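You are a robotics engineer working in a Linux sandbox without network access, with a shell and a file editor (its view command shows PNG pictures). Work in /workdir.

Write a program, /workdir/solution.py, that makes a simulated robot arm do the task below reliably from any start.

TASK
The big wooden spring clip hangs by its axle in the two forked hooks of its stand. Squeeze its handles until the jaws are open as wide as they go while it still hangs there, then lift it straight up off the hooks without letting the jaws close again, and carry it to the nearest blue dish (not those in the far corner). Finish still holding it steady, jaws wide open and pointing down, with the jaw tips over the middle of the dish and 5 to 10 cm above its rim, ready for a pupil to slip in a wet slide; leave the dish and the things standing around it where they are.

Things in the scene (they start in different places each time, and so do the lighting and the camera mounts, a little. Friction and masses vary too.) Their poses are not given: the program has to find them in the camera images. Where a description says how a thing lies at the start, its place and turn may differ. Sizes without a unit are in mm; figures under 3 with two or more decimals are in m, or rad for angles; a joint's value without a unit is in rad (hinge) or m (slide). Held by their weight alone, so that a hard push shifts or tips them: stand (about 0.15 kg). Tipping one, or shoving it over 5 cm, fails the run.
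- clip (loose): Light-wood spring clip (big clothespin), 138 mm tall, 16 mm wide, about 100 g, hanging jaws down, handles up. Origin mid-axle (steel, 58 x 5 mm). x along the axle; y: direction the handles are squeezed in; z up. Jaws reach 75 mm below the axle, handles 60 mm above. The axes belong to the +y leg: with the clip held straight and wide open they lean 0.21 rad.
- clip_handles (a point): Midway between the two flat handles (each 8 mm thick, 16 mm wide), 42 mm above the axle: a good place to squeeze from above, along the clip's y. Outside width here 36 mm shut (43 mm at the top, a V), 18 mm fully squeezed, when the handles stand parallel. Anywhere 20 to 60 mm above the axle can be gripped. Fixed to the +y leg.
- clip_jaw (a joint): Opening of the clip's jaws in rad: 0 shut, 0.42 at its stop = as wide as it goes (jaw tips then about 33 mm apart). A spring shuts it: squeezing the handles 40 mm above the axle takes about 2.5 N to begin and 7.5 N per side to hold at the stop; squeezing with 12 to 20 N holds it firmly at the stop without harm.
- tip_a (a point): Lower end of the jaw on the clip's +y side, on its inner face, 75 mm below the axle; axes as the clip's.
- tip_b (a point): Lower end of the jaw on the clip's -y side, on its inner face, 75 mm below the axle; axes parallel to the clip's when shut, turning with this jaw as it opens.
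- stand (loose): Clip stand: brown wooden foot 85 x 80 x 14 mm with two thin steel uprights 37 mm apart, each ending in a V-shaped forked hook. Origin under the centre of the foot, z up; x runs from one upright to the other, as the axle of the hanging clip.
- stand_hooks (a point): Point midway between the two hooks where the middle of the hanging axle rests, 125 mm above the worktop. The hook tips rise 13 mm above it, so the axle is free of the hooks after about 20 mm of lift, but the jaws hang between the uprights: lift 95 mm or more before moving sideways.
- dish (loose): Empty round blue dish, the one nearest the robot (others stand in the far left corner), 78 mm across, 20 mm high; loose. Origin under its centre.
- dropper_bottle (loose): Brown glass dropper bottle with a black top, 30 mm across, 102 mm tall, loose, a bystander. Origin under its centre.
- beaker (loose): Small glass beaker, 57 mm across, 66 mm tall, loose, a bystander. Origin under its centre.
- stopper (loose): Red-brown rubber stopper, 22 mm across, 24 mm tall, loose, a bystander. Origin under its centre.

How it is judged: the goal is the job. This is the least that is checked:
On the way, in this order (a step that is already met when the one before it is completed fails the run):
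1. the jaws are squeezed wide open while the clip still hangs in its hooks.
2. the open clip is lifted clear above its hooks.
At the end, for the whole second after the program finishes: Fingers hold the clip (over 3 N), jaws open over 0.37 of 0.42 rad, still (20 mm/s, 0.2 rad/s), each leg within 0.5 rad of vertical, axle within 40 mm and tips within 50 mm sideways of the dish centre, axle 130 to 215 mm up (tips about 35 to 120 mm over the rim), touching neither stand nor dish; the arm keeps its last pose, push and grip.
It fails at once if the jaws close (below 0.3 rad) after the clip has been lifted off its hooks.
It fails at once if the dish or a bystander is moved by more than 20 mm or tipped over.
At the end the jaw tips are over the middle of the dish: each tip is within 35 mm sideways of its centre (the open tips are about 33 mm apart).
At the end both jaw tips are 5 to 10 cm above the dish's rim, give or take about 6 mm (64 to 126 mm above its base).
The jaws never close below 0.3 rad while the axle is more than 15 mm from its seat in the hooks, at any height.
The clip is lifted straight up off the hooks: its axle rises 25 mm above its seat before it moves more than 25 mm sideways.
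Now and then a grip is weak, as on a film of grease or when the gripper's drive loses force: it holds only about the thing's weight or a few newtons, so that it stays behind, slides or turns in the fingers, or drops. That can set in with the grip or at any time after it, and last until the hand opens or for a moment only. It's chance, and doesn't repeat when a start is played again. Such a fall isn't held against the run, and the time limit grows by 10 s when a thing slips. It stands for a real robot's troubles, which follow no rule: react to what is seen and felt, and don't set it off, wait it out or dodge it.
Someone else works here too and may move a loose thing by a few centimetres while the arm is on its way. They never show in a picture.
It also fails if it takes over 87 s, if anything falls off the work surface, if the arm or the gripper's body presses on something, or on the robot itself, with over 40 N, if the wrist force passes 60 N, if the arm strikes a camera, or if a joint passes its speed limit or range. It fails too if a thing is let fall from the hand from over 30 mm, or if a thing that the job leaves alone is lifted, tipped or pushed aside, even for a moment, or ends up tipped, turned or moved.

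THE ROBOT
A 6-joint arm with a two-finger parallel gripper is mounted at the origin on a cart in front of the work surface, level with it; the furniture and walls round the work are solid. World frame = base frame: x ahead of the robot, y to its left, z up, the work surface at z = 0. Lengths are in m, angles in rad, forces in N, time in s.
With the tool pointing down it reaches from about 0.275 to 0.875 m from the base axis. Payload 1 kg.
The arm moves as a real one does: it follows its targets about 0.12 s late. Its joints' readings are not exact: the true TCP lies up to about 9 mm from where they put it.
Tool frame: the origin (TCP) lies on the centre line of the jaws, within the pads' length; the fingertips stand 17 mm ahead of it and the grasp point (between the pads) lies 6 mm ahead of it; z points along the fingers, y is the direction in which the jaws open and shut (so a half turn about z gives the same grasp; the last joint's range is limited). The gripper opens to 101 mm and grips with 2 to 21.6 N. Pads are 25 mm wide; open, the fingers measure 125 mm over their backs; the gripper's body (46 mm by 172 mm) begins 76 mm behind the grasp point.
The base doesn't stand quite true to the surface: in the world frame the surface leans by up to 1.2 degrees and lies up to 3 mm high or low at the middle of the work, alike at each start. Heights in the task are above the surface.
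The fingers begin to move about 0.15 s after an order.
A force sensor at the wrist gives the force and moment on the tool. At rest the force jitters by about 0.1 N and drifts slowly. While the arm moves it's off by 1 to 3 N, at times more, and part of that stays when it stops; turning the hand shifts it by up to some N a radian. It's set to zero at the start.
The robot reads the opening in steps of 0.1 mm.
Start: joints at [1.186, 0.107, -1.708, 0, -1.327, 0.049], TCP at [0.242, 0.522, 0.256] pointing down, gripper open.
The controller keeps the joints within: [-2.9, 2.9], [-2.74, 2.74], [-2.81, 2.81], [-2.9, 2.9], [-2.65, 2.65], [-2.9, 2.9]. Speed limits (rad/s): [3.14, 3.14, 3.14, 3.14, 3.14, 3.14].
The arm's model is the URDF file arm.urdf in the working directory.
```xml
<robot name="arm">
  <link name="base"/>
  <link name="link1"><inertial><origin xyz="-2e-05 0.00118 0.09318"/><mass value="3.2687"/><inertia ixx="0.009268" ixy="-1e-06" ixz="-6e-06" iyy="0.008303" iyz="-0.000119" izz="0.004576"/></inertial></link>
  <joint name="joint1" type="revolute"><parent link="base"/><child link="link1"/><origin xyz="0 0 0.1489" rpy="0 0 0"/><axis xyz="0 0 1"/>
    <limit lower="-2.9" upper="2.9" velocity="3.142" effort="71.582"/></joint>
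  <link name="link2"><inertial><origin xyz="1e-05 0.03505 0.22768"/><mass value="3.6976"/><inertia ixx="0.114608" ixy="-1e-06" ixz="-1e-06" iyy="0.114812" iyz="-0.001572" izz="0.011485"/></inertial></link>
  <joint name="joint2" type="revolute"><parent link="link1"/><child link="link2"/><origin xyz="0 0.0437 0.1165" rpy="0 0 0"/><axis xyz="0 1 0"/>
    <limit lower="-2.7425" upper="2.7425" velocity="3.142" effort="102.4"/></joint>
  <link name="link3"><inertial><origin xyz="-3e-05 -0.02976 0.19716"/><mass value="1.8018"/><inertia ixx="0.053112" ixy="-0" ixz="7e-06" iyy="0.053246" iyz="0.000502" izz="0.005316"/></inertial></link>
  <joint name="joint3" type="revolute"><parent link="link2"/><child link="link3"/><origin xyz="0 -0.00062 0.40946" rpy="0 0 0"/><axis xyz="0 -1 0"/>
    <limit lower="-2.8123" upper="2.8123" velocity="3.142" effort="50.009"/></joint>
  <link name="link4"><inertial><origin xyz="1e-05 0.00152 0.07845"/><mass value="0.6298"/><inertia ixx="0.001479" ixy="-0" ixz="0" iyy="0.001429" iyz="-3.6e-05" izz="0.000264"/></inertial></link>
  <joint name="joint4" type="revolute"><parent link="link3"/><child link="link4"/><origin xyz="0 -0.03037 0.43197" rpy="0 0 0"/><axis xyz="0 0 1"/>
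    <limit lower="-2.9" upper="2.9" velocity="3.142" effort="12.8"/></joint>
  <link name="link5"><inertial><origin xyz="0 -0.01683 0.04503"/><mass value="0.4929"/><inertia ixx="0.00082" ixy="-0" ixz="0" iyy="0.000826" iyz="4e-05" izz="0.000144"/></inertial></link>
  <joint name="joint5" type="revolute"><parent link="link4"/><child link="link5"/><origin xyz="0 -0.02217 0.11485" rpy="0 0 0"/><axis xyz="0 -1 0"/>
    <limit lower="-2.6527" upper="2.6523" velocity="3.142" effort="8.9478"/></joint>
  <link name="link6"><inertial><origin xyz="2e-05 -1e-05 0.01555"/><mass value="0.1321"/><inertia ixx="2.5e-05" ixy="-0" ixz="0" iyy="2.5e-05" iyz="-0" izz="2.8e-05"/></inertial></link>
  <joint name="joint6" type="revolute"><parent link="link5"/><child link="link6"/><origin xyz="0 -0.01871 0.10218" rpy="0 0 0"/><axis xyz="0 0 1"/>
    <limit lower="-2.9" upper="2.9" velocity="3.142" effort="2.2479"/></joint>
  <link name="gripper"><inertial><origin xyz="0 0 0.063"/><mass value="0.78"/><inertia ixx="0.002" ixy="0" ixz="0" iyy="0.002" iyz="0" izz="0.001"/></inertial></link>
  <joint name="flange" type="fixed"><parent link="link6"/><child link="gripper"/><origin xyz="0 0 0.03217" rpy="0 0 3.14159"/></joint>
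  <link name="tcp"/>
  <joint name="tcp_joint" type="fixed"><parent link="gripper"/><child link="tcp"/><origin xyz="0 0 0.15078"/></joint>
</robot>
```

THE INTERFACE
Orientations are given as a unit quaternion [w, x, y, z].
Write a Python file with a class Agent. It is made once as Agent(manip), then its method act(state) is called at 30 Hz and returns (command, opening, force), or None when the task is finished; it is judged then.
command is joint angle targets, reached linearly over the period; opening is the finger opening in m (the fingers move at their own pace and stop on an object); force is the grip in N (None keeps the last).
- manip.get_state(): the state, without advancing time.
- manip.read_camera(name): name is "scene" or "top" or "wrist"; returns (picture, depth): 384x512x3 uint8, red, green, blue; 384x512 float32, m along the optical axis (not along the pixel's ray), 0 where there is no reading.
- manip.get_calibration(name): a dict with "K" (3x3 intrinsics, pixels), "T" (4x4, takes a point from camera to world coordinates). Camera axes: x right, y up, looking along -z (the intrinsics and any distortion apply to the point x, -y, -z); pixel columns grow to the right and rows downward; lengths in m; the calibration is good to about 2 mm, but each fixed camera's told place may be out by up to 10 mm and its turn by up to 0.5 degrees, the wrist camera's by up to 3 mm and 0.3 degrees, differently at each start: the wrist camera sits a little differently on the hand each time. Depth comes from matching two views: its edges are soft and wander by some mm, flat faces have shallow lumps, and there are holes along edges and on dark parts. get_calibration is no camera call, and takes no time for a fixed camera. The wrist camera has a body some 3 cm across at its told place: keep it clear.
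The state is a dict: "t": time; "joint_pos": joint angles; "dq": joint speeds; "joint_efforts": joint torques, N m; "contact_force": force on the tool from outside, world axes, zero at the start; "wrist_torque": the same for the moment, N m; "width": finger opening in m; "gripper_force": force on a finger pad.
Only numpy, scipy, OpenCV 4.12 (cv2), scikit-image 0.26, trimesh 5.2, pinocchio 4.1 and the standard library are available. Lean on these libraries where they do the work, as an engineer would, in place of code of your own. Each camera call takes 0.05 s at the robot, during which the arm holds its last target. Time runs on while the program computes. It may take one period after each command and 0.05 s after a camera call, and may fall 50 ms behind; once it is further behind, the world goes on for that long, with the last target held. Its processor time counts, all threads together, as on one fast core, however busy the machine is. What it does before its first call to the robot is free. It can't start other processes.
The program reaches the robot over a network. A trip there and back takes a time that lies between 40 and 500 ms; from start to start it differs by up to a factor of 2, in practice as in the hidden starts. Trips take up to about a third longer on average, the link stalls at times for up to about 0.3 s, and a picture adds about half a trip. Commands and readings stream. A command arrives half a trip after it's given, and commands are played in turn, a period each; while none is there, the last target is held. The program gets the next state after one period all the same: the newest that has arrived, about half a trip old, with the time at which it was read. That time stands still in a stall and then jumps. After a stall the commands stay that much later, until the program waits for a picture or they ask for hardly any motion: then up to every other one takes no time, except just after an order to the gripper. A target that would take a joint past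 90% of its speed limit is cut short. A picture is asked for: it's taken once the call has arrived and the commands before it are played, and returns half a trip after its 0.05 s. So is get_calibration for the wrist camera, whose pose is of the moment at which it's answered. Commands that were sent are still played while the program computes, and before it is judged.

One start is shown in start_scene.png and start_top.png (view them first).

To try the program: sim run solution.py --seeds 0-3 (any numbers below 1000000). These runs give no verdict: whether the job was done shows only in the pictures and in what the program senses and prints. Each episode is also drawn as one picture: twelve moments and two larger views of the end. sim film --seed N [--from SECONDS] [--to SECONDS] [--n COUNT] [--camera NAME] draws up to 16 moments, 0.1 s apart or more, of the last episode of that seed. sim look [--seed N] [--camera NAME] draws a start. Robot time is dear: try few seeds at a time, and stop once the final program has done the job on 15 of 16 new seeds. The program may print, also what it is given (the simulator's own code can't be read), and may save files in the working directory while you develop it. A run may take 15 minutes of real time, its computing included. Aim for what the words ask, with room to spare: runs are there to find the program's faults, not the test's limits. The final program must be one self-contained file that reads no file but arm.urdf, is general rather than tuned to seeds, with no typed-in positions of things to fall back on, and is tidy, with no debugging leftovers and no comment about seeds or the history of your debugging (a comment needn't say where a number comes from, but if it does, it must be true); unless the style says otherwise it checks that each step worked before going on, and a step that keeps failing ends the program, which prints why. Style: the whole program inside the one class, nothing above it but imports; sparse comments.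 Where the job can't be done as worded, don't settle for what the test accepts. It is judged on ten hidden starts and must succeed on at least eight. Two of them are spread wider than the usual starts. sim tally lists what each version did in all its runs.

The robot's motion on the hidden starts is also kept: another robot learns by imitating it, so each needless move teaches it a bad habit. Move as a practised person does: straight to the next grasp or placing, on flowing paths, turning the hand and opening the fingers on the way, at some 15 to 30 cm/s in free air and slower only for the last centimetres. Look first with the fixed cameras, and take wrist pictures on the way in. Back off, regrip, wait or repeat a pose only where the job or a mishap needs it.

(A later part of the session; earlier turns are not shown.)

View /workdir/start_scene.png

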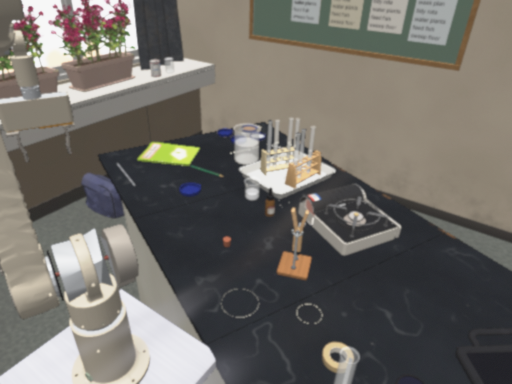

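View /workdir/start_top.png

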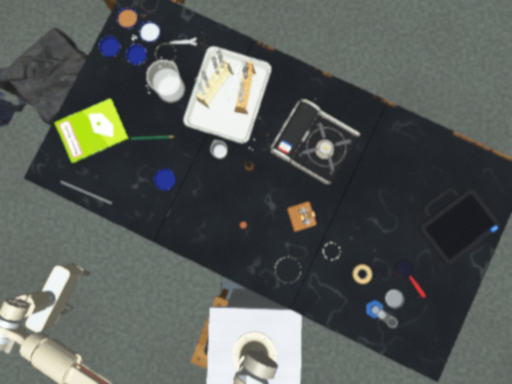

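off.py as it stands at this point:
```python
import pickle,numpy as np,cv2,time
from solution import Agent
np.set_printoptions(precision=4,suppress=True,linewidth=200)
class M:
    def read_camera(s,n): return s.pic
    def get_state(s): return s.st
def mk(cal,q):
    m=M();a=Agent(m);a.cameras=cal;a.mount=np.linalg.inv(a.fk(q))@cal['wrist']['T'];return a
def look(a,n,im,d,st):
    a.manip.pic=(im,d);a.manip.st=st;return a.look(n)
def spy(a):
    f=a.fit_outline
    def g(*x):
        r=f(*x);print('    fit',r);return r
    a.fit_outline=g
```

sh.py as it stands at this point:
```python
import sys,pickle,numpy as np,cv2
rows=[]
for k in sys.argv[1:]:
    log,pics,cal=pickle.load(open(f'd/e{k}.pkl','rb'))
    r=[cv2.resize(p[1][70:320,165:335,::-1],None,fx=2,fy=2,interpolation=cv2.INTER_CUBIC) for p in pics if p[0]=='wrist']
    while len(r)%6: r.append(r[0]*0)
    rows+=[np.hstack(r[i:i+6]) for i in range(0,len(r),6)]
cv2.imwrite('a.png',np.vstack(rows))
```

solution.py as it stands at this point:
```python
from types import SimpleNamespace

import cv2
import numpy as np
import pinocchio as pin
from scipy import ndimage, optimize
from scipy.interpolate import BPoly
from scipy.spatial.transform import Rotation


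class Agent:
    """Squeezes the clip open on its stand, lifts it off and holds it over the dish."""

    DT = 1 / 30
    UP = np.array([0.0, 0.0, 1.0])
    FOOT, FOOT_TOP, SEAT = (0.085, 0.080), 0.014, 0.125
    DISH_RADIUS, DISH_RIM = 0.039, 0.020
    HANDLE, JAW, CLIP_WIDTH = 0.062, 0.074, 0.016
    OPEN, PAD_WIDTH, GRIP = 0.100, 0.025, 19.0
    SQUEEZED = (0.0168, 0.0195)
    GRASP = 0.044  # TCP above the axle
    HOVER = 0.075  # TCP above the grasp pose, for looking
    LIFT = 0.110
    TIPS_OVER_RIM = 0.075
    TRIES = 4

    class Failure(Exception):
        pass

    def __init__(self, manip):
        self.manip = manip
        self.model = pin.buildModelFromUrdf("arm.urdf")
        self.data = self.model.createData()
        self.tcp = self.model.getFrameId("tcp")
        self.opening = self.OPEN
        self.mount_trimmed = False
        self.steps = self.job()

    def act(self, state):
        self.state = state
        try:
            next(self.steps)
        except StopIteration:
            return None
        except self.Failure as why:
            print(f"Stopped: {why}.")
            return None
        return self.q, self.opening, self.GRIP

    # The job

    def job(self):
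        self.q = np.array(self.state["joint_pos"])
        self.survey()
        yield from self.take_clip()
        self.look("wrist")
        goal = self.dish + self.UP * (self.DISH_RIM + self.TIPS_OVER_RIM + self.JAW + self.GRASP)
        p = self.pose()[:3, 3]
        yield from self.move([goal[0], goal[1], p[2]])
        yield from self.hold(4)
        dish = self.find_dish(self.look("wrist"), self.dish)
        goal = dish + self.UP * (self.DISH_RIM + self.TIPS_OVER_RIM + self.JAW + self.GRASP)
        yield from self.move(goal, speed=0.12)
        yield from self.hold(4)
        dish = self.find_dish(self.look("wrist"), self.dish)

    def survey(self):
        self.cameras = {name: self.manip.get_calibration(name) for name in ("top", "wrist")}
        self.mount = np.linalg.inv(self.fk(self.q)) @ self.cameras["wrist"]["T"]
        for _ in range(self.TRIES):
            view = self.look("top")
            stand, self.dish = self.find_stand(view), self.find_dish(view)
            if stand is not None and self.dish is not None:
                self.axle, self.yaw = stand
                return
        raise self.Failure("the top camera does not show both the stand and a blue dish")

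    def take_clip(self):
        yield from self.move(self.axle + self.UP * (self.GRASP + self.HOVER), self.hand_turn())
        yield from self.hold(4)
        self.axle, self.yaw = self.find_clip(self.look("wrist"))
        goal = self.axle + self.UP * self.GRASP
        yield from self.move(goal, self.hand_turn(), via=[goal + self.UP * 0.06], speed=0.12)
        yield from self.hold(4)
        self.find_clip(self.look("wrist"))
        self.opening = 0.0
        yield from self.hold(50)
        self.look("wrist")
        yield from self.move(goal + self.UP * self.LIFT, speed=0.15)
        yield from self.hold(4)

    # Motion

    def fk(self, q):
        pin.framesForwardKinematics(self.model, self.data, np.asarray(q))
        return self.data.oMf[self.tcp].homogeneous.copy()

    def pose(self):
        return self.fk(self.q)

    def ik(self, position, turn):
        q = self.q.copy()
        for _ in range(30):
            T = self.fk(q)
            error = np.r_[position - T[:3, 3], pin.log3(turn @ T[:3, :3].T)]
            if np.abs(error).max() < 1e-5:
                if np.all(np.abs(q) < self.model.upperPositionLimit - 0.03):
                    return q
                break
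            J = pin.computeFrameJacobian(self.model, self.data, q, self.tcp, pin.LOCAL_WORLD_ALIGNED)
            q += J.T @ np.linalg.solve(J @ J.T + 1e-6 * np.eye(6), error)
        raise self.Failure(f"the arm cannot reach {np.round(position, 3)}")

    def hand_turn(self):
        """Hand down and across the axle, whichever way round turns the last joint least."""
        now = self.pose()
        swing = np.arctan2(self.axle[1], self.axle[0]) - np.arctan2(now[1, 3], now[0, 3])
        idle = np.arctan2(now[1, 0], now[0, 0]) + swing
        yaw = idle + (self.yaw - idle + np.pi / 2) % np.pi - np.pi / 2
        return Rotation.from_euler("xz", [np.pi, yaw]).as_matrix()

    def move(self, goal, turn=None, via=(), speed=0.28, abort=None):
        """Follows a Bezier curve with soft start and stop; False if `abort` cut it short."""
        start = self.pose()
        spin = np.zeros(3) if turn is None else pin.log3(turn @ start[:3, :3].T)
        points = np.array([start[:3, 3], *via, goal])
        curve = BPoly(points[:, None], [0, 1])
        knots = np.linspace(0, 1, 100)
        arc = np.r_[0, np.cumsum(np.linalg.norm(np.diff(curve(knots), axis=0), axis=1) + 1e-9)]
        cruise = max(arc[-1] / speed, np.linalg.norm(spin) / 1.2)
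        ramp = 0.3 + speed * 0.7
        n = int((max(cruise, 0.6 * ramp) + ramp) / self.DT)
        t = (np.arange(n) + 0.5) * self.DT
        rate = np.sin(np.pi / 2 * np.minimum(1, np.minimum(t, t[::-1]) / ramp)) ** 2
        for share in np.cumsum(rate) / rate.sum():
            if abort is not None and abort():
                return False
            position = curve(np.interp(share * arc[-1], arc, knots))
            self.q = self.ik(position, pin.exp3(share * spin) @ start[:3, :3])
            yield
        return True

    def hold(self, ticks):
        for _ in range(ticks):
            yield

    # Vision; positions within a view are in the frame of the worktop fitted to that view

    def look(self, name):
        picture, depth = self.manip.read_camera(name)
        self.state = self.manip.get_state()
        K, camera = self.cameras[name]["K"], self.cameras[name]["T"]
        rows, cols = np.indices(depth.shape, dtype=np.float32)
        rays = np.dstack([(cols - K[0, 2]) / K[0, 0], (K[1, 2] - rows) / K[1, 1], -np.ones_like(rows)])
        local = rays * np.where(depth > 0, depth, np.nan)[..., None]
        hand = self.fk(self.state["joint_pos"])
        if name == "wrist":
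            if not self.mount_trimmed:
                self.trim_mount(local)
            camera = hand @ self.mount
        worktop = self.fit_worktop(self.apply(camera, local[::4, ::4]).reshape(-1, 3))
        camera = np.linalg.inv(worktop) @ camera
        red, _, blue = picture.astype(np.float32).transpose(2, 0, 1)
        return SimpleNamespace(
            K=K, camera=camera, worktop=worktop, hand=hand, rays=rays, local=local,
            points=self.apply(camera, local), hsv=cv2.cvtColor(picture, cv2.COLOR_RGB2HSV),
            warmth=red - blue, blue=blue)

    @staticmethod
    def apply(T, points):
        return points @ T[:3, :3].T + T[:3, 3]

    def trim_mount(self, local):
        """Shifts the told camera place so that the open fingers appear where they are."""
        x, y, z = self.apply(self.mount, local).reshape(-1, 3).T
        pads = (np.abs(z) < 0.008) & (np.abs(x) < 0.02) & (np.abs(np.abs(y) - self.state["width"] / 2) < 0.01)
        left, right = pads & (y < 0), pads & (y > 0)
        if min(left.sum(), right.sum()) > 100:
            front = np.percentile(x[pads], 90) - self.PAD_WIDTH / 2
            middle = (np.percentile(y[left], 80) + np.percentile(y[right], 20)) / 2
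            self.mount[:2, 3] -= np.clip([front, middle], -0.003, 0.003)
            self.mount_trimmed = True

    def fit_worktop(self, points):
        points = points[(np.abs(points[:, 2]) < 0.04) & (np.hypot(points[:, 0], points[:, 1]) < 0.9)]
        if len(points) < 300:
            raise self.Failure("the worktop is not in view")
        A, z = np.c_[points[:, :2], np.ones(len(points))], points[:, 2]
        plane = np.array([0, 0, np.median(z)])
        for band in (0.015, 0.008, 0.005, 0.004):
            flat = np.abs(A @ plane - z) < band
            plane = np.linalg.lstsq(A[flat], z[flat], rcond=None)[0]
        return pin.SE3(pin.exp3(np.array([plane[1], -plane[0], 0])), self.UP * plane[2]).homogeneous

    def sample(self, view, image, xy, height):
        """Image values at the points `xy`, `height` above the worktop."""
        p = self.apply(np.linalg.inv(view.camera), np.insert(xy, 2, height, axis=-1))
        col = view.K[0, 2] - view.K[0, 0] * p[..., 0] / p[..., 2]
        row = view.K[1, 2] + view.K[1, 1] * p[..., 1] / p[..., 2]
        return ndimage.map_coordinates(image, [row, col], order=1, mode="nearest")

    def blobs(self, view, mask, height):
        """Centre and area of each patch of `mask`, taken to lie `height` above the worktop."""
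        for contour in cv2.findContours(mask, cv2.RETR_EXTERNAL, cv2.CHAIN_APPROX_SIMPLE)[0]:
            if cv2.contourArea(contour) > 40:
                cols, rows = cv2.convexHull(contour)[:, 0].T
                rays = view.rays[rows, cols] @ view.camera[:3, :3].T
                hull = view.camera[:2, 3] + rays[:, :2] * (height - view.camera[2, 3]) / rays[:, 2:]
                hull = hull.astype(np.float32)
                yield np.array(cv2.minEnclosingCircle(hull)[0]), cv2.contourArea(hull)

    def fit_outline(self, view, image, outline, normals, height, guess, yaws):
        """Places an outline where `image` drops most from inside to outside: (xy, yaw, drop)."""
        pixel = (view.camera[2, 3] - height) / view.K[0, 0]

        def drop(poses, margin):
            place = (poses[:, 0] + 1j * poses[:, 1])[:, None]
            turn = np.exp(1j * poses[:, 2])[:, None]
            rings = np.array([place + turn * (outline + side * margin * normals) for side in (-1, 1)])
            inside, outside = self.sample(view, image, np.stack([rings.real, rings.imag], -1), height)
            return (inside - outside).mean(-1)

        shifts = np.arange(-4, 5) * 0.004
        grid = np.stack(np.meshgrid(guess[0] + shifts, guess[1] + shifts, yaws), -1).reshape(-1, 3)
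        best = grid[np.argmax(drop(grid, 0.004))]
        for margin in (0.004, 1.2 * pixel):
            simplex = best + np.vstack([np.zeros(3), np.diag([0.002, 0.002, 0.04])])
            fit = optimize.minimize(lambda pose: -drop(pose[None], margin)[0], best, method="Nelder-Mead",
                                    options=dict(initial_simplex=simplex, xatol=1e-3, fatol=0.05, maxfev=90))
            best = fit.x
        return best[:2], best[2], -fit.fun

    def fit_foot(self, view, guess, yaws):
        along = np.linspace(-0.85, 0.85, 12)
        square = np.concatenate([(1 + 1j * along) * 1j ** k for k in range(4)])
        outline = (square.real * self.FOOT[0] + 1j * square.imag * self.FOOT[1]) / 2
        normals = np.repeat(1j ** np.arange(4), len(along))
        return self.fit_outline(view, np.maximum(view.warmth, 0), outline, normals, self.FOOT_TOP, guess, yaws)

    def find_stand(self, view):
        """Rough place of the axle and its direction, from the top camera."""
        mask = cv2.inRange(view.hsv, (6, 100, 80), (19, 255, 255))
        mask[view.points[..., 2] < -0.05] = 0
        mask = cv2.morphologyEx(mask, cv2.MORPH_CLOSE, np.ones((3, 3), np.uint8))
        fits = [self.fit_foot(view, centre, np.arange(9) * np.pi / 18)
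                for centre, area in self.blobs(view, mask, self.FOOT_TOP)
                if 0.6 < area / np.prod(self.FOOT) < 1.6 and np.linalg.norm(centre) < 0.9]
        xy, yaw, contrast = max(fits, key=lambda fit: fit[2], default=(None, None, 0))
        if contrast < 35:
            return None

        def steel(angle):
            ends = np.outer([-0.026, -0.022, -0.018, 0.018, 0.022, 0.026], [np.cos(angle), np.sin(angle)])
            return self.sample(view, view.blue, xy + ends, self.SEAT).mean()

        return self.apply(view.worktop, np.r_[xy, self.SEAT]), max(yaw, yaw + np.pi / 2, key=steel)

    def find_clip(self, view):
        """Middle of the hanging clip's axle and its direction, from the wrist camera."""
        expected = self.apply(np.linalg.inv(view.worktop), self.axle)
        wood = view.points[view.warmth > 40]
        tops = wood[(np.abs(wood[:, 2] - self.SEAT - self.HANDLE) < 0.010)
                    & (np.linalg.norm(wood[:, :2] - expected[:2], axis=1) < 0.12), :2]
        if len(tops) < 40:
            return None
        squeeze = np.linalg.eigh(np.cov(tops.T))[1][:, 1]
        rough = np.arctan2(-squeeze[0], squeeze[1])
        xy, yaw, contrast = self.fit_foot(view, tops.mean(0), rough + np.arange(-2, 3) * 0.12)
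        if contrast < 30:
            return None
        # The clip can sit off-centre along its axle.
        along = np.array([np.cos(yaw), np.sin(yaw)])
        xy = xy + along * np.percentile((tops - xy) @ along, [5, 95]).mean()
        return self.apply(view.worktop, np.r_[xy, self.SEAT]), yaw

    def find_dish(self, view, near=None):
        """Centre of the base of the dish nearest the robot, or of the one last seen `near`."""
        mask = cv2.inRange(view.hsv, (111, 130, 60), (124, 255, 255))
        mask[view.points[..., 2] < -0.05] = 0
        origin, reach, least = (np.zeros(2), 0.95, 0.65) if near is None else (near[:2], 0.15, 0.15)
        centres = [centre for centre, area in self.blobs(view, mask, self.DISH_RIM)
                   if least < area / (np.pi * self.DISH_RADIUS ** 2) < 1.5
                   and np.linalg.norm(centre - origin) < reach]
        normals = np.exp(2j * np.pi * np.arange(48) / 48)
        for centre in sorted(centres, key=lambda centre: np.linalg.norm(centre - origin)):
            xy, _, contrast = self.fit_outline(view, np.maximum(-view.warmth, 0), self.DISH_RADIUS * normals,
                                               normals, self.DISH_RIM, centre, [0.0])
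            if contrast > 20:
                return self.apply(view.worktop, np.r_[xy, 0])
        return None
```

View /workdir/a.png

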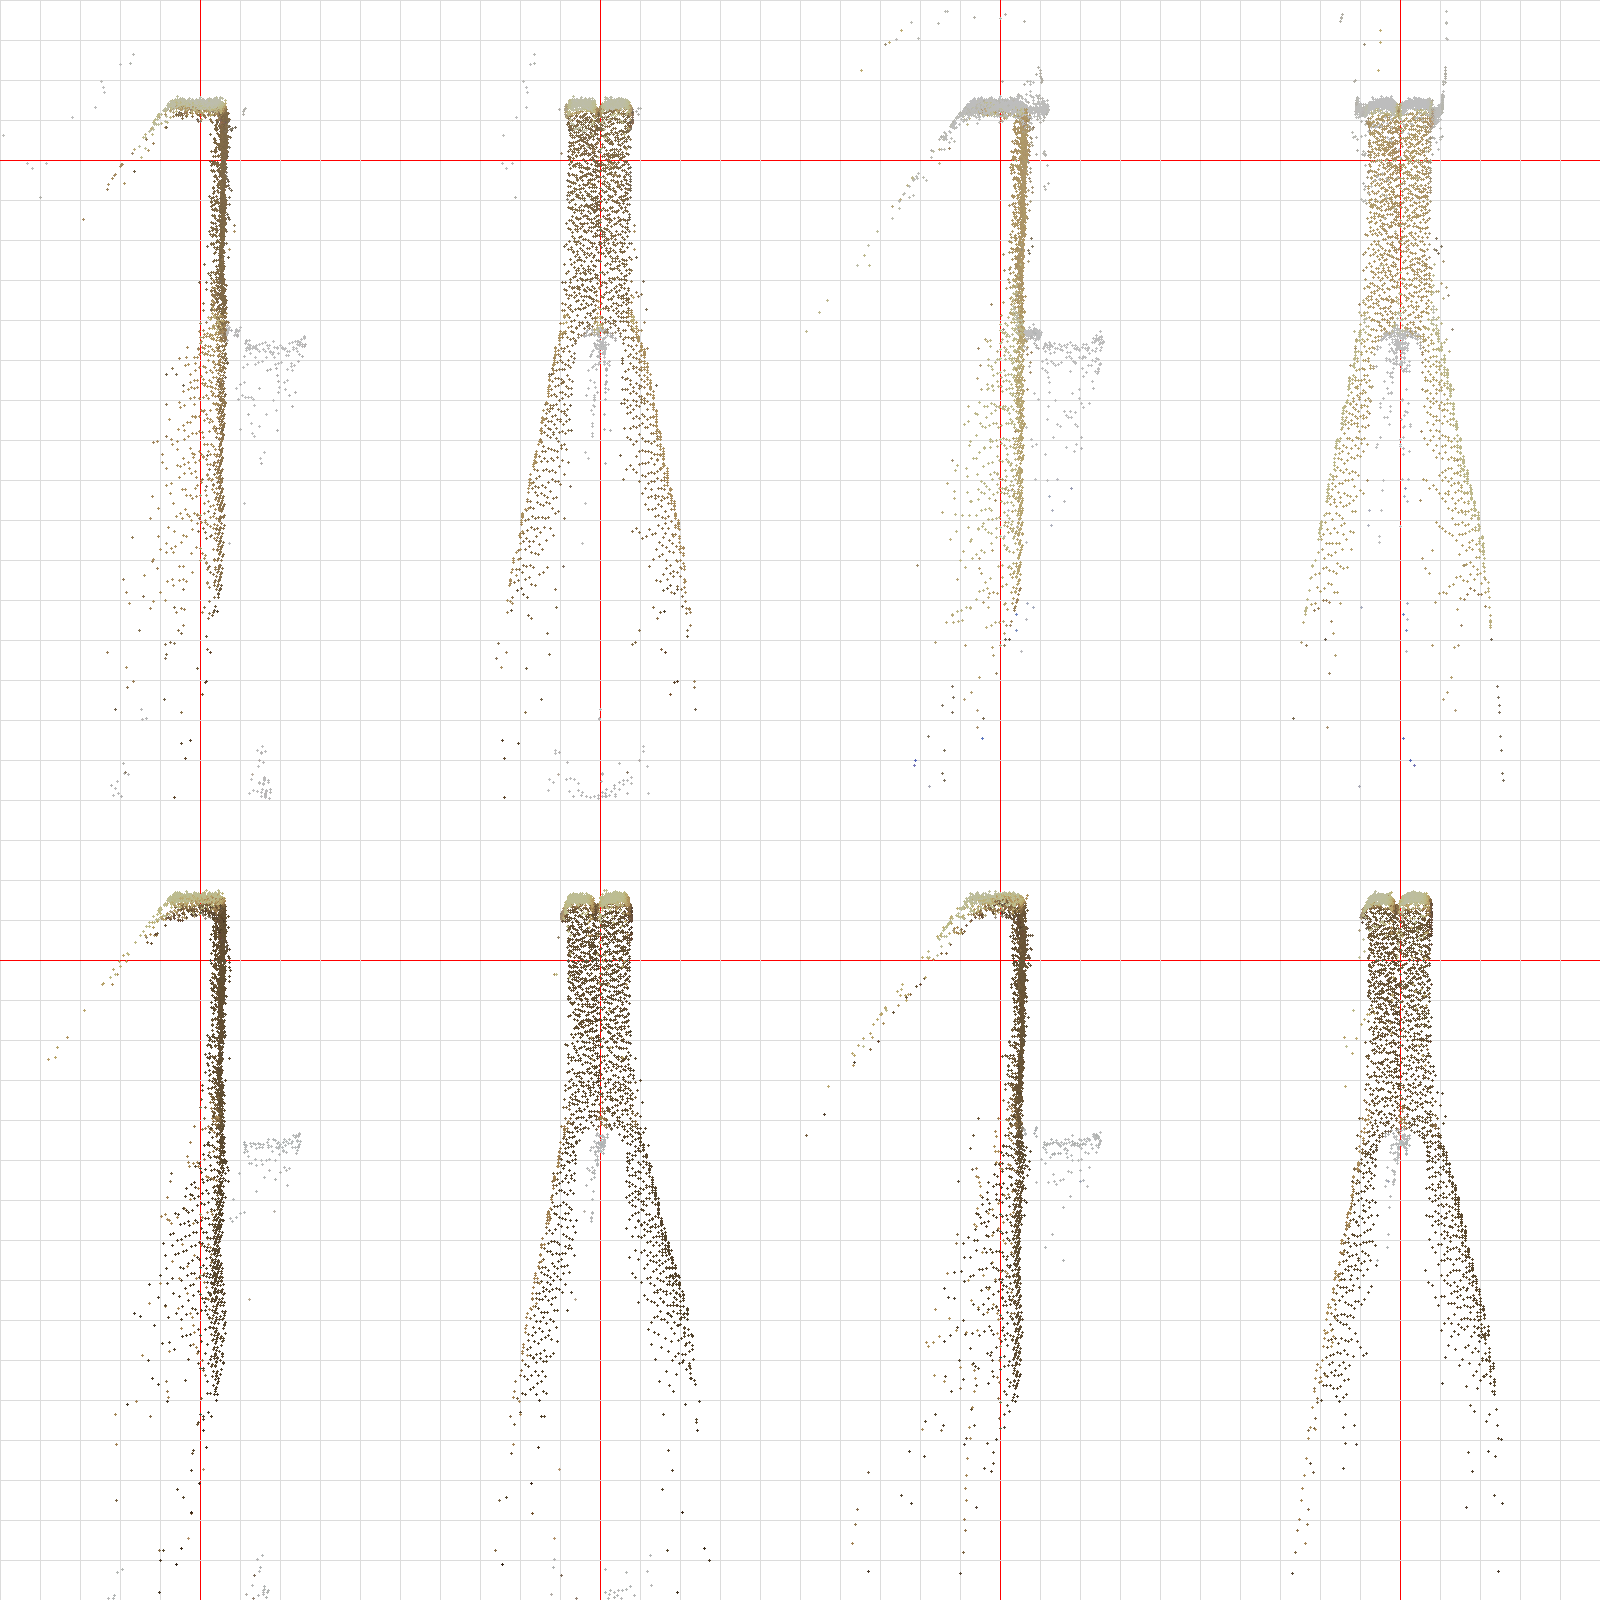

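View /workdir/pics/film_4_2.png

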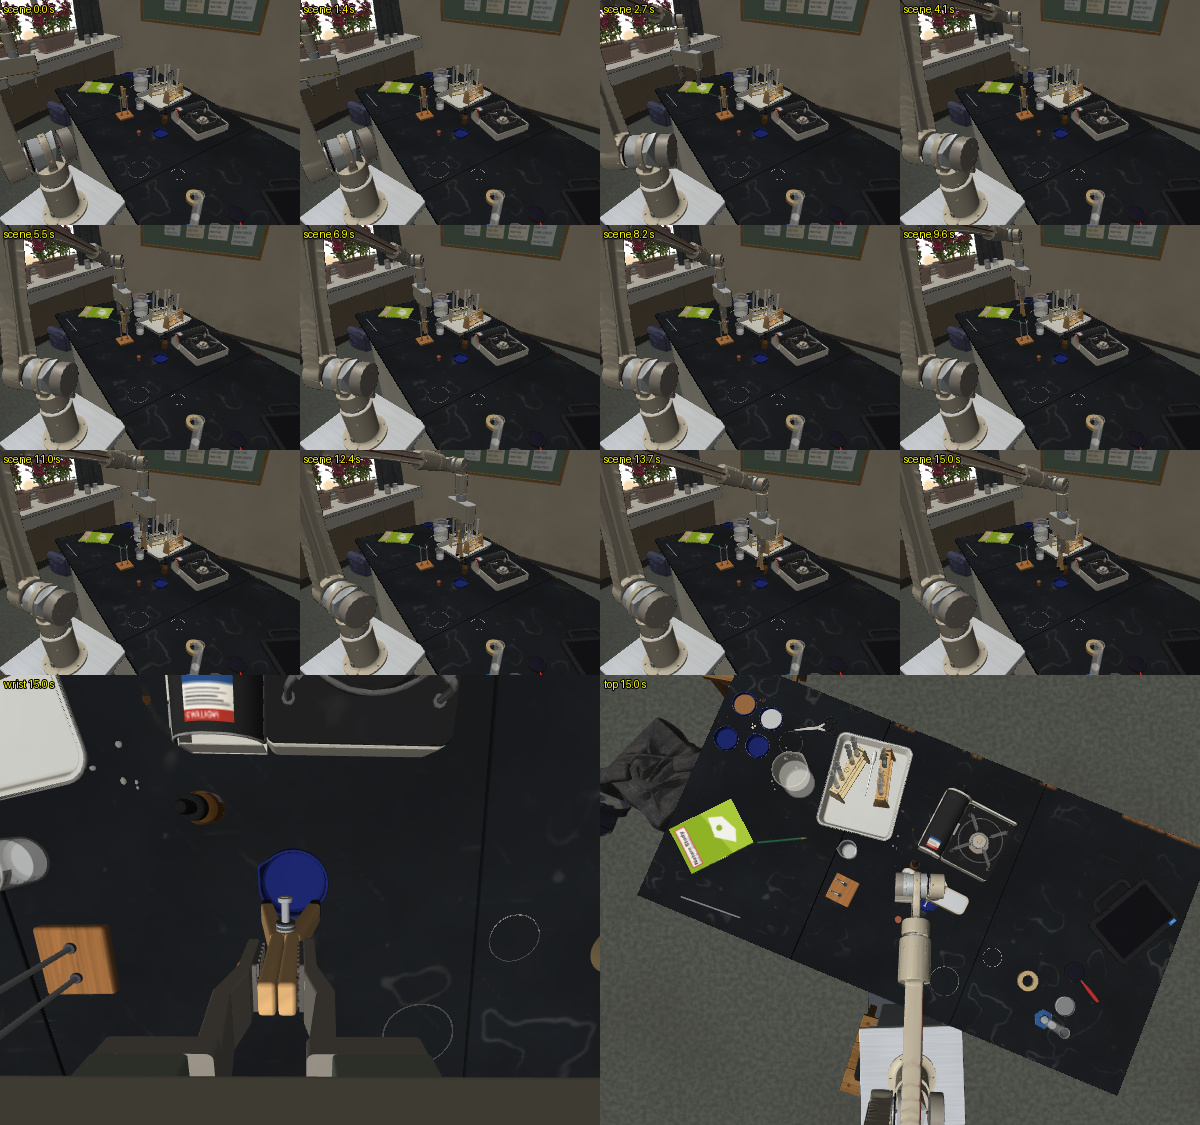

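```bash
cd /workdir; python - <<'E'
s=open('solution.py').read()
vis=s[s.index("    # Vision;"):]
head='''from types import SimpleNamespace

import cv2
import numpy as np
import pinocchio as pin
from scipy import ndimage, optimize


class Agent:
    """Squeezes the clip open on its stand, lifts it off and holds it over the dish."""

    DT = 1 / 30
    UP = np.array([0.0, 0.0, 1.0])
    FOOT, FOOT_TOP, SEAT = (0.085, 0.080), 0.014, 0.125
    DISH_RADIUS, DISH_RIM = 0.039, 0.020
    HANDLE, JAW, CLIP_WIDTH = 0.062, 0.073, 0.016
    OPEN, PAD_WIDTH, GRIP = 0.100, 0.025, 19.0
    SQUEEZED = (0.0150, 0.0188)  # finger opening with the jaws at their stop
    GRASP = 0.044  # TCP above the axle
    HOVER, LIFT, TIPS_OVER_RIM = 0.075, 0.125, 0.075
    FAST, STEADY, SLOW = 0.28, 0.18, 0.12
    TRIES = 4

    class Failure(Exception):
        pass

    def __init__(self, manip):
        self.manip = manip
        self.model = pin.buildModelFromUrdf("arm.urdf")
        self.data = self.model.createData()
        self.tcp = self.model.getFrameId("tcp")
        self.opening = self.OPEN
        self.mount_trimmed = False
        self.steps = self.job()

    def act(self, state):
        self.state = state
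        try:
            next(self.steps)
        except StopIteration:
            return None
        except self.Failure as why:
            print(f"Stopped: {why}.")
            return None
        return self.q, self.opening, self.GRIP

    # The job

    def job(self):
        self.q = np.array(self.state["joint_pos"])
        self.survey()
        yield from self.hover()
        for _ in range(self.TRIES):
            yield from self.reach_handles()
            if not (yield from self.squeeze()):
                print("The jaws did not open fully.")
                yield from self.release()
            elif (yield from self.carry()) and (yield from self.present()):
                print("Holding the open clip over the dish.")
                return
            elif self.state["width"] > self.SQUEEZED[0]:
                print("The grip is giving way: hanging the clip back for a new one.")
                yield from self.hang_back()
            else:
                print("The clip slipped out of the fingers.")
                self.opening = self.OPEN
                yield from self.hover()
        raise self.Failure("no grip on the clip would hold")

    def survey(self):
        self.cameras = {name: self.manip.get_calibration(name) for name in ("top", "scene", "wrist")}
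        self.mount = np.linalg.inv(self.fk(self.q)) @ self.cameras["wrist"]["T"]
        stand = self.dish = None
        for name in ("top", "top", "scene"):
            view = self.look(name)
            stand = stand or self.find_stand(view)
            if self.dish is None:
                self.dish = self.find_dish(view)
            if stand is not None and self.dish is not None:
                self.note_axle(*stand)
                return
        raise self.Failure("the fixed cameras do not show both the stand and a blue dish")

    def note_axle(self, place, yaw):
        """Of the two hand turns that fit the axle, keeps the one that turns the last joint least."""
        hand = self.fk(self.q)
        swing = np.arctan2(place[1], place[0]) - np.arctan2(hand[1, 3], hand[0, 3])
        idle = np.arctan2(hand[1, 0], hand[0, 0]) + swing
        self.axle = place
        self.yaw = idle + (yaw - idle + np.pi / 2) % np.pi - np.pi / 2
        self.down = pin.rpy.rpyToMatrix(np.pi, 0, self.yaw)

    def hover(self):
        yield from self.move([(self.axle + self.UP * (self.GRASP + self.HOVER), self.FAST)], self.down)

    def reach_handles(self):
        for _ in range(2 * self.TRIES):
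            yield from self.settle()
            clip = self.find_clip(self.look("wrist"))
            if clip is None:
                continue
            self.note_axle(*clip)
            hand = self.fk(self.q)
            goal = self.axle + self.UP * self.GRASP
            offset = goal - hand[:3, 3]
            aside = np.linalg.norm(offset[:2])
            twist = np.linalg.norm(pin.log3(self.down @ hand[:3, :3].T))
            if aside < 0.003 and abs(offset[2]) < 0.004 and twist < 0.05:
                return
            if offset[2] > -self.HOVER / 2:
                if aside < 0.02 and twist < 0.3:
                    yield from self.move([(goal, self.SLOW)], self.down)
                    continue
                yield from self.move([(hand[:3, 3] + self.UP * (offset[2] + self.HOVER), self.SLOW)])
            height = self.fk(self.q)[2, 3]
            legs = [(np.r_[goal[:2], height], self.STEADY), (goal, self.SLOW)]
            if not (yield from self.move(legs, self.down, overlap=0.45, abort=self.bump_test())):
                print("Touched something on the way down.")
                yield from self.move([(np.r_[self.fk(self.q)[:2, 3], height], self.SLOW)])
        raise self.Failure("the clip is not to be found hanging on its stand" if clip is None
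                           else "the fingers would not line up with the handles")

    def squeeze(self):
        self.opening = 0.0
        if not (yield from self.wait_for(self.squeezed, 2.5)):
            return False
        axle = self.apply(np.linalg.inv(self.fk(self.state["joint_pos"])), self.axle)
        self.held = pin.SE3(np.eye(3), axle).homogeneous
        return True

    def squeezed(self):
        return self.SQUEEZED[0] < self.state["width"] < self.SQUEEZED[1] and self.state["gripper_force"] > 10

    def release(self):
        self.opening = self.OPEN
        if not (yield from self.wait_for(lambda: self.state["width"] > self.OPEN - 0.005, 3.0)):
            raise self.Failure("the fingers do not open")

    def hand_for(self, axle):
        """Place and turn of the hand that put the held clip upright with its axle at `axle`."""
        hand = pin.SE3(self.down, axle).homogeneous @ np.linalg.inv(self.held)
        return hand[:3, 3], hand[:3, :3]

    def over_dish(self, extra=0.0):
        return self.dish + self.UP * (self.DISH_RIM + self.TIPS_OVER_RIM + self.JAW + extra)

    def carry(self):
        """Straight up off the hooks and on to a little above the final pose."""
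        clear = self.fk(self.q)[:3, 3] + self.UP * self.LIFT
        goal, _ = self.hand_for(self.over_dish(0.05))
        for _ in range(self.TRIES):
            legs = [(goal, self.FAST)]
            if np.linalg.norm(self.fk(self.q)[:2, 3] - clear[:2]) < 0.01:
                legs.insert(0, (clear, self.STEADY))
            if (yield from self.move(legs, overlap=0.3, abort=lambda: not self.squeezed())):
                return True
            if self.state["width"] < self.SQUEEZED[0] or not (yield from self.wait_for(self.squeezed, 0.7)):
                break
        return False

    def present(self):
        """Brings the tips over the dish, allowing for how the clip now lies in the fingers."""
        slides = 0
        for _ in range(2 * self.TRIES):
            yield from self.settle()
            view = self.look("wrist")
            held = self.find_held(view)
            if held is None or not (yield from self.wait_for(self.squeezed, 0.7)):
                return False
            tips, before = (self.apply(clip, self.UP * self.JAW) for clip in (held, self.held))
            slides = slides + 1 if np.linalg.norm(tips - before) > 0.005 else 0
            self.held = held
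            if slides == 3:
                return False
            dish = self.find_dish(view, self.dish)
            seen = dish is not None
            for name in ("scene", "top"):
                if dish is None:
                    dish = self.find_dish(self.look(name), self.dish)
            if dish is None:
                raise self.Failure("the dish is out of sight")
            self.dish = dish
            miss = self.apply(view.hand, tips) - self.over_dish(-self.JAW)
            if np.linalg.norm(miss) > 0.008 or (view.hand @ held)[2, 2] > -np.cos(0.1):
                goal, turn = self.hand_for(self.over_dish())
                yield from self.move([(goal, self.SLOW)], turn)
            elif seen and not slides:
                return True
        raise self.Failure("the tips would not settle over the dish")

    def hang_back(self):
        here = self.fk(self.q)[:3, 3]
        goal, turn = self.hand_for(self.axle + self.UP * self.LIFT)
        if np.linalg.norm(here[:2] - self.axle[:2]) > 0.01:
            legs = [(np.r_[here[:2], goal[2]], self.STEADY), (goal, self.FAST)]
            yield from self.move(legs, turn, overlap=0.45)
        yield from self.settle()
        view = self.look("wrist")
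        held, hooks = self.find_held(view), self.find_hooks(view, self.axle[:2], self.yaw, 0.048)
        if hooks is None:
            raise self.Failure("the stand is out of sight")
        if held is not None:
            self.held = held
        self.note_axle(*hooks)
        goal, turn = self.hand_for(self.axle)
        legs = [(np.r_[goal[:2], self.fk(self.q)[2, 3]], self.SLOW), (goal, 0.08)]
        yield from self.move(legs, turn, overlap=0.2, abort=self.bump_test())
        yield from self.release()

    # Motion

    def fk(self, q):
        pin.framesForwardKinematics(self.model, self.data, np.asarray(q))
        return self.data.oMf[self.tcp].homogeneous.copy()

    def ik(self, position, turn):
        q = self.q.copy()
        for _ in range(30):
            hand = self.fk(q)
            error = np.r_[position - hand[:3, 3], pin.log3(turn @ hand[:3, :3].T)]
            if np.abs(error).max() < 1e-5:
                if np.all(np.abs(q) < self.model.upperPositionLimit - 0.03):
                    return q
                break
            J = pin.computeFrameJacobian(self.model, self.data, q, self.tcp, pin.LOCAL_WORLD_ALIGNED)
            q += J.T @ np.linalg.solve(J @ J.T + 1e-6 * np.eye(6), error)
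        raise self.Failure(f"the arm cannot reach {np.round(position, 3)}")

    def move(self, legs, turn=None, overlap=0.0, abort=lambda: False):
        """Straight legs (goal, speed), overlapped in time to round the corners; False if aborted.

        The hand turns during the first leg.
        """
        hand = self.fk(self.q)
        spin = np.zeros(3) if turn is None else pin.log3(turn @ hand[:3, :3].T)
        steps, place = np.zeros((0, 6)), hand[:3, 3]
        for goal, speed in legs:
            ramp = 0.3 + 0.7 * speed
            cruise = max(np.linalg.norm(goal - place) / speed, np.linalg.norm(spin) / 1.2, 0.5 * ramp)
            t = np.arange(self.DT / 2, cruise + ramp, self.DT)
            rate = np.sin(np.pi / 2 * np.minimum(1, np.minimum(t, t[::-1]) / ramp)) ** 2
            first = max(0, len(steps) - int(overlap / self.DT))
            steps = np.pad(steps, ((0, max(0, first + len(t) - len(steps))), (0, 0)))
            steps[first:first + len(t)] += np.outer(rate / rate.sum(), np.r_[goal - place, spin])
            place, spin = goal, np.zeros(3)

        done, pace, aborted = np.zeros(6), 1.0, False
        for step in steps:
            aborted = aborted or abort()
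            if aborted:
                pace -= 1.5 * self.DT ** 2 / max(np.linalg.norm(step[:3]), 1e-6)
                if pace <= 0:
                    break
            done += pace * step
            self.q = self.ik(hand[:3, 3] + done[:3], pin.exp3(done[3:]) @ hand[:3, :3])
            yield
        return not aborted

    def bump_test(self):
        resting = self.state["contact_force"][2]
        return lambda: self.state["contact_force"][2] - resting > 7

    def settle(self):
        """Lets the arm catch up with its target."""
        for _ in range(4):
            yield

    def wait_for(self, condition, seconds):
        end = self.state["t"] + seconds
        while not condition():
            if self.state["t"] > end:
                return False
            yield
        return True

'''
vis=vis.replace('''height, guess, yaws):
        """Places''','''height, guess, yaws, span):
        """Places''').replace("shifts = np.arange(-4, 5) * 0.004","shifts = np.arange(-span, span + 0.001, 0.004)")
vis=vis.replace("def fit_foot(self, view, guess, yaws):","def fit_foot(self, view, guess, yaws, span):").replace('''        return self.fit_outline(view, np.maximum(view.warmth, 0), outline, normals, self.FOOT_TOP, guess, yaws)''','''        orange = np.maximum(view.warmth, 0)
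        return self.fit_outline(view, orange, outline, normals, self.FOOT_TOP, guess, yaws, span)''')
vis=vis.replace("np.arange(9) * np.pi / 18)","np.arange(9) * np.pi / 18, 0.016)").replace("from the top camera","from a fixed camera")
vis=vis.replace("rays=rays, local=local,","rays=rays,").replace("points=self.apply(camera, local), hsv=cv2.cvtColor(picture, cv2.COLOR_RGB2HSV),\n            warmth=red - blue, blue=blue)","points=self.apply(camera, local), in_hand=self.apply(self.mount, local),\n            hsv=cv2.cvtColor(picture, cv2.COLOR_RGB2HSV), warmth=red - blue, blue=blue)")
vis=vis[:vis.index("    def find_clip")]+'''    def find_hooks(self, view, guess, yaw, span):
        xy, yaw, contrast = self.fit_foot(view, guess, yaw + np.arange(-2, 3) * 0.12, span)
        return (self.apply(view.worktop, np.r_[xy, self.SEAT]), yaw) if contrast > 30 else None

    def find_clip(self, view):
        """Middle of the hanging clip's axle and its direction, from the wrist camera."""
        x, y, z = view.in_hand.transpose(2, 0, 1)
        fingers = (np.abs(y) > self.state["width"] / 2 - 0.005) & (np.abs(x) < 0.03) & (z < 0.03)
        wood = (view.warmth > 40) | (view.hsv[..., 2] > 245)
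        high = np.abs(view.points[..., 2] - self.SEAT - self.HANDLE) < 0.010
        labels, count = ndimage.label(ndimage.binary_opening(wood & high & ~fingers))
        patches = [view.points[labels == k, :2] for k in range(1, count + 1)]
        patches = [patch for patch in patches if len(patch) > 25]
        nearest = min((patch.mean(0) for patch in patches), default=None,
                      key=lambda centre: np.linalg.norm(centre - self.axle[:2]))
        if nearest is None:
            return None
        tops = np.vstack([patch for patch in patches if np.linalg.norm(patch.mean(0) - nearest) < 0.05])
        across = np.linalg.eigh(np.cov(tops.T))[1][:, 1]
        if np.ptp(tops @ across) < 0.028:
            return None
        hooks = self.find_hooks(view, tops.mean(0), np.arctan2(-across[0], across[1]), 0.02)
        if hooks is None:
            return None
        # The clip may lean, so the hooks give the centre; only along the axle do the handles count.
        seat, yaw = hooks
        along = np.array([np.cos(yaw), np.sin(yaw), 0])
        tops = self.apply(view.worktop, np.insert(tops, 2, self.SEAT + self.HANDLE, axis=1))
        return seat + along * np.percentile((tops - seat) @ along, [5, 95]).mean(), yaw

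    def find_held(self, view):
        """Pose of the gripped clip in the hand (origin mid-axle, z along the jaws)."""
        x, y, z = view.in_hand.reshape(-1, 3).T
        gap = (np.abs(y) < self.state["width"] / 2 - 0.003) & (np.abs(x) < 0.03) & (np.abs(z - 0.015) < 0.055)
        if gap.sum() < 200:
            return None
        top = np.percentile(z[gap], 5)
        gap &= z < top + 0.05
        x, z = x[gap], z[gap]

        def off_handles(pose):
            side, end, tilt = pose
            u = (x - side) * np.cos(tilt) - (z - end) * np.sin(tilt)
            v = (x - side) * np.sin(tilt) + (z - end) * np.cos(tilt)
            return np.maximum(u - self.CLIP_WIDTH / 2, -v)

        guess = [np.median(x[z < top + 0.003]), top, 0.0]
        for scale in (0.003, 0.001):
            guess = optimize.least_squares(off_handles, guess, loss="cauchy", f_scale=scale,
                                           x_scale=[0.01, 0.01, 0.3]).x
        side, end, tilt = guess
        turn = pin.rpy.rpyToMatrix(0, tilt, 0)
        return pin.SE3(turn, np.array([side, 0, end]) + self.HANDLE * turn[:, 2]).homogeneous

    def find_dish(self, view, near=None):
        """Centre of the base of the dish nearest the robot, or of the one last seen `near`."""
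        if near is None:
            origin, reach, least, colours = np.zeros(2), 0.95, 0.65, ((111, 130, 60), (124, 255, 255))
        else:
            origin, reach, least, colours = near[:2], 0.15, 0.1, ((106, 105, 50), (126, 255, 255))
        mask = cv2.inRange(view.hsv, *colours)
        mask[view.points[..., 2] < -0.05] = 0
        centres = [centre for centre, area in self.blobs(view, mask, self.DISH_RIM)
                   if least < area / (np.pi * self.DISH_RADIUS ** 2) < 1.7
                   and np.linalg.norm(centre - origin) < reach]
        normals = np.exp(2j * np.pi * np.arange(48) / 48)
        blueness = np.maximum(-view.warmth, 0)
        for centre in sorted(centres, key=lambda centre: np.linalg.norm(centre - origin)):
            xy, _, contrast = self.fit_outline(view, blueness, self.DISH_RADIUS * normals, normals,
                                               self.DISH_RIM, centre, [0.0], 0.04)
            if contrast > 22:
                return self.apply(view.worktop, np.r_[xy, 0])
        return None
'''
open('solution.py','w').write(head+vis)
E
cat > t6.py <<'E'
from off import *
import pinocchio as pin
for k in (0,1):
    log,pics,cal=pickle.load(open(f'd/e{k}.pkl','rb'));a=mk(cal,log[0][0]['joint_pos']);spy(a)
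    v=look(a,*pics[0]);a.axle,yaw=a.find_stand(v);dish=a.find_dish(v)
    for pc in pics[1:3]: t=time.time();print(a.find_clip(look(a,*pc)),time.time()-t)
    for pc in pics[3:]:
        v=look(a,*pc);t=time.time();h=a.find_held(v);print(h[:3,3],h[0,2],a.find_dish(v,dish),time.time()-t)
    P=v.in_hand.copy()
    for dz,th in[(.015,0),(0,.3),(.01,-.3),(.025,.1)]:
        T=pin.SE3(pin.rpy.rpyToMatrix(0,th,0),np.array([0,0,dz])).homogeneous;v.in_hand=a.apply(T,P);g=a.find_held(v);print('pert',g[:3,3]-(T@h)[:3,3],g[0,2]-(T@h)[0,2])
    print(a.find_hooks(look(a,*pics[4]),a.axle[:2]+.03,yaw,.048))
log,pics=pickle.load(open('d/r0.pkl','rb'))
a=mk({'top':pics[0][3],'scene':pics[1][3],'wrist':pics[2][3]},pics[2][5]['joint_pos']);spy(a)
v=look(a,'scene',*pics[1][1:3],pics[1][4]);print(a.find_stand(v),a.find_dish(v))
for p in pics[-2:]: print(p[0],a.find_dish(look(a,*p[:3],p[4]),np.array([.53,.34,0])))
a.axle=np.array([.39,-.14,.12]);print(a.find_clip(look(a,*pics[4][:3],pics[4][4])))
E
python t6.py
```

```text
    fit (array([ 0.3988, -0.1607]), np.float64(0.10388193778796767), np.float64(81.98069763183594))
    fit (array([0.5253, 0.1912]), np.float64(0.07015467451404545), np.float64(57.49898147583008))
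    fit (array([ 0.4035, -0.156 ]), np.float64(0.09115633631024472), np.float64(100.21249389648438))
(array([ 0.4044, -0.1576,  0.1291]), np.float64(0.09115633631024472)) 0.06580018997192383
    fit (array([ 0.4038, -0.1557]), np.float64(0.08656266094955219), np.float64(100.2916259765625))
(array([ 0.4044, -0.1572,  0.1288]), np.float64(0.08656266094955219)) 0.05101823806762695
[-0.0029  0.      0.0481] -0.012688812201141911 None 0.009038925170898438
    fit (array([0.5326, 0.1933]), np.float64(-0.002944046839298836), np.float64(25.1086368560791))
[-0.0028  0.      0.0481] -0.009145036998665852 [0.5326 0.1933 0.0091] 0.031146764755249023
    fit (array([0.5325, 0.1997]), np.float64(0.06683820873209453), np.float64(68.88985443115234))
[-0.0029  0.      0.0481] -0.011834001933603712 [0.5325 0.1997 0.0107] 0.028577089309692383
    fit (array([0.5317, 0.1998]), np.float64(0.0743094773655818), np.float64(59.84043502807617))
[-0.0031  0.      0.0481] -0.013775709312628729 [0.5317 0.1997 0.0097] 0.02874612808227539
pert [-0.  0. -0.] -6.9856291194433234e-06
pert [-0.  0.  0.] -0.0009636614748623207
pert [-0.  0. -0.] -0.00010022922646907295
pert [-0.  0. -0.] -0.0003211760114619905
    fit (array([ 0.4024, -0.1555]), np.float64(0.09608566787807155), np.float64(102.02029418945312))
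(array([ 0.4027, -0.1572,  0.1297]), np.float64(0.09608566787807155))
    fit (array([0.5868, 0.2022]), np.float64(1.0841384604644322), np.float64(70.90230560302734))
    fit (array([ 0.5484, -0.0614]), np.float64(-0.02525818111864389), np.float64(57.19936752319336))
    fit (array([0.5866, 0.196 ]), np.float64(-0.5045838431435492), np.float64(101.6788101196289))
(array([0.5864, 0.1935, 0.1304]), np.float64(-0.5045838431435492)) 0.03509068489074707
    fit (array([0.5852, 0.1955]), np.float64(-0.5019969485280461), np.float64(108.3753890991211))
(array([0.5857, 0.1929, 0.1289]), np.float64(-0.5019969485280461)) 0.03026127815246582
    fit (array([ 0.5478, -0.0627]), np.float64(-0.012995363579914678), np.float64(31.628463745117188))
[-0.003   0.      0.0467] -0.007288878257671568 [ 0.5478 -0.0627  0.0002] 0.023373126983642578
    fit (array([ 0.5452, -0.0655]), np.float64(0.03932250055340889), np.float64(67.93285369873047))
[-0.0033  0.      0.0467] -0.011123245327173738 [ 0.5452 -0.0655  0.0002] 0.029693603515625
    fit (array([ 0.5462, -0.0682]), np.float64(0.05064044274951773), np.float64(43.91521072387695))
[-0.0024  0.      0.0468] 0.00894852929958031 [ 0.5462 -0.0682  0.0002] 0.01938772201538086
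    fit (array([ 0.545 , -0.0672]), np.float64(-0.06491438323311724), np.float64(49.34891128540039))
[-0.0029  0.      0.0468] -0.0030799235784882855 [ 0.545  -0.0672  0.0003] 0.023258209228515625
pert [-0.  0. -0.] -1.0397612604856263e-05
pert [-0.0001  0.      0.    ] -0.0018900632920934024
pert [-0.  0. -0.] -4.1061710291501186e-05
pert [-0.  0.  0.] -0.0003698553888221434
    fit (array([0.5853, 0.1955]), np.float64(2.640698519044217), np.float64(98.86749267578125))
(array([0.585 , 0.1933, 0.1299]), np.float64(2.640698519044217))
    fit (array([ 0.4011, -0.1544]), np.float64(0.5445584607018443), np.float64(52.879486083984375))
    fit (array([ 0.593 , -0.0622]), np.float64(0.7423651625703476), np.float64(13.025397300720215))
    fit (array([0.5427, 0.3339]), np.float64(0.1397824808497014), np.float64(19.053665161132812))
(array([ 0.4017, -0.157 ,  0.1195]), np.float64(0.5445584607018443)) None
    fit (array([0.5426, 0.334 ]), np.float64(0.01749284791375668), np.float64(19.397207260131836))
scene None
    fit (array([0.5322, 0.3472]), np.float64(0.06731035129843399), np.float64(48.02397537231445))
top [0.5322 0.3471 0.002 ]
    fit (array([ 0.4031, -0.1592]), np.float64(0.5302690251658815), np.float64(89.43036651611328))
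(array([ 0.4024, -0.1611,  0.1289]), np.float64(0.5302690251658815))
```

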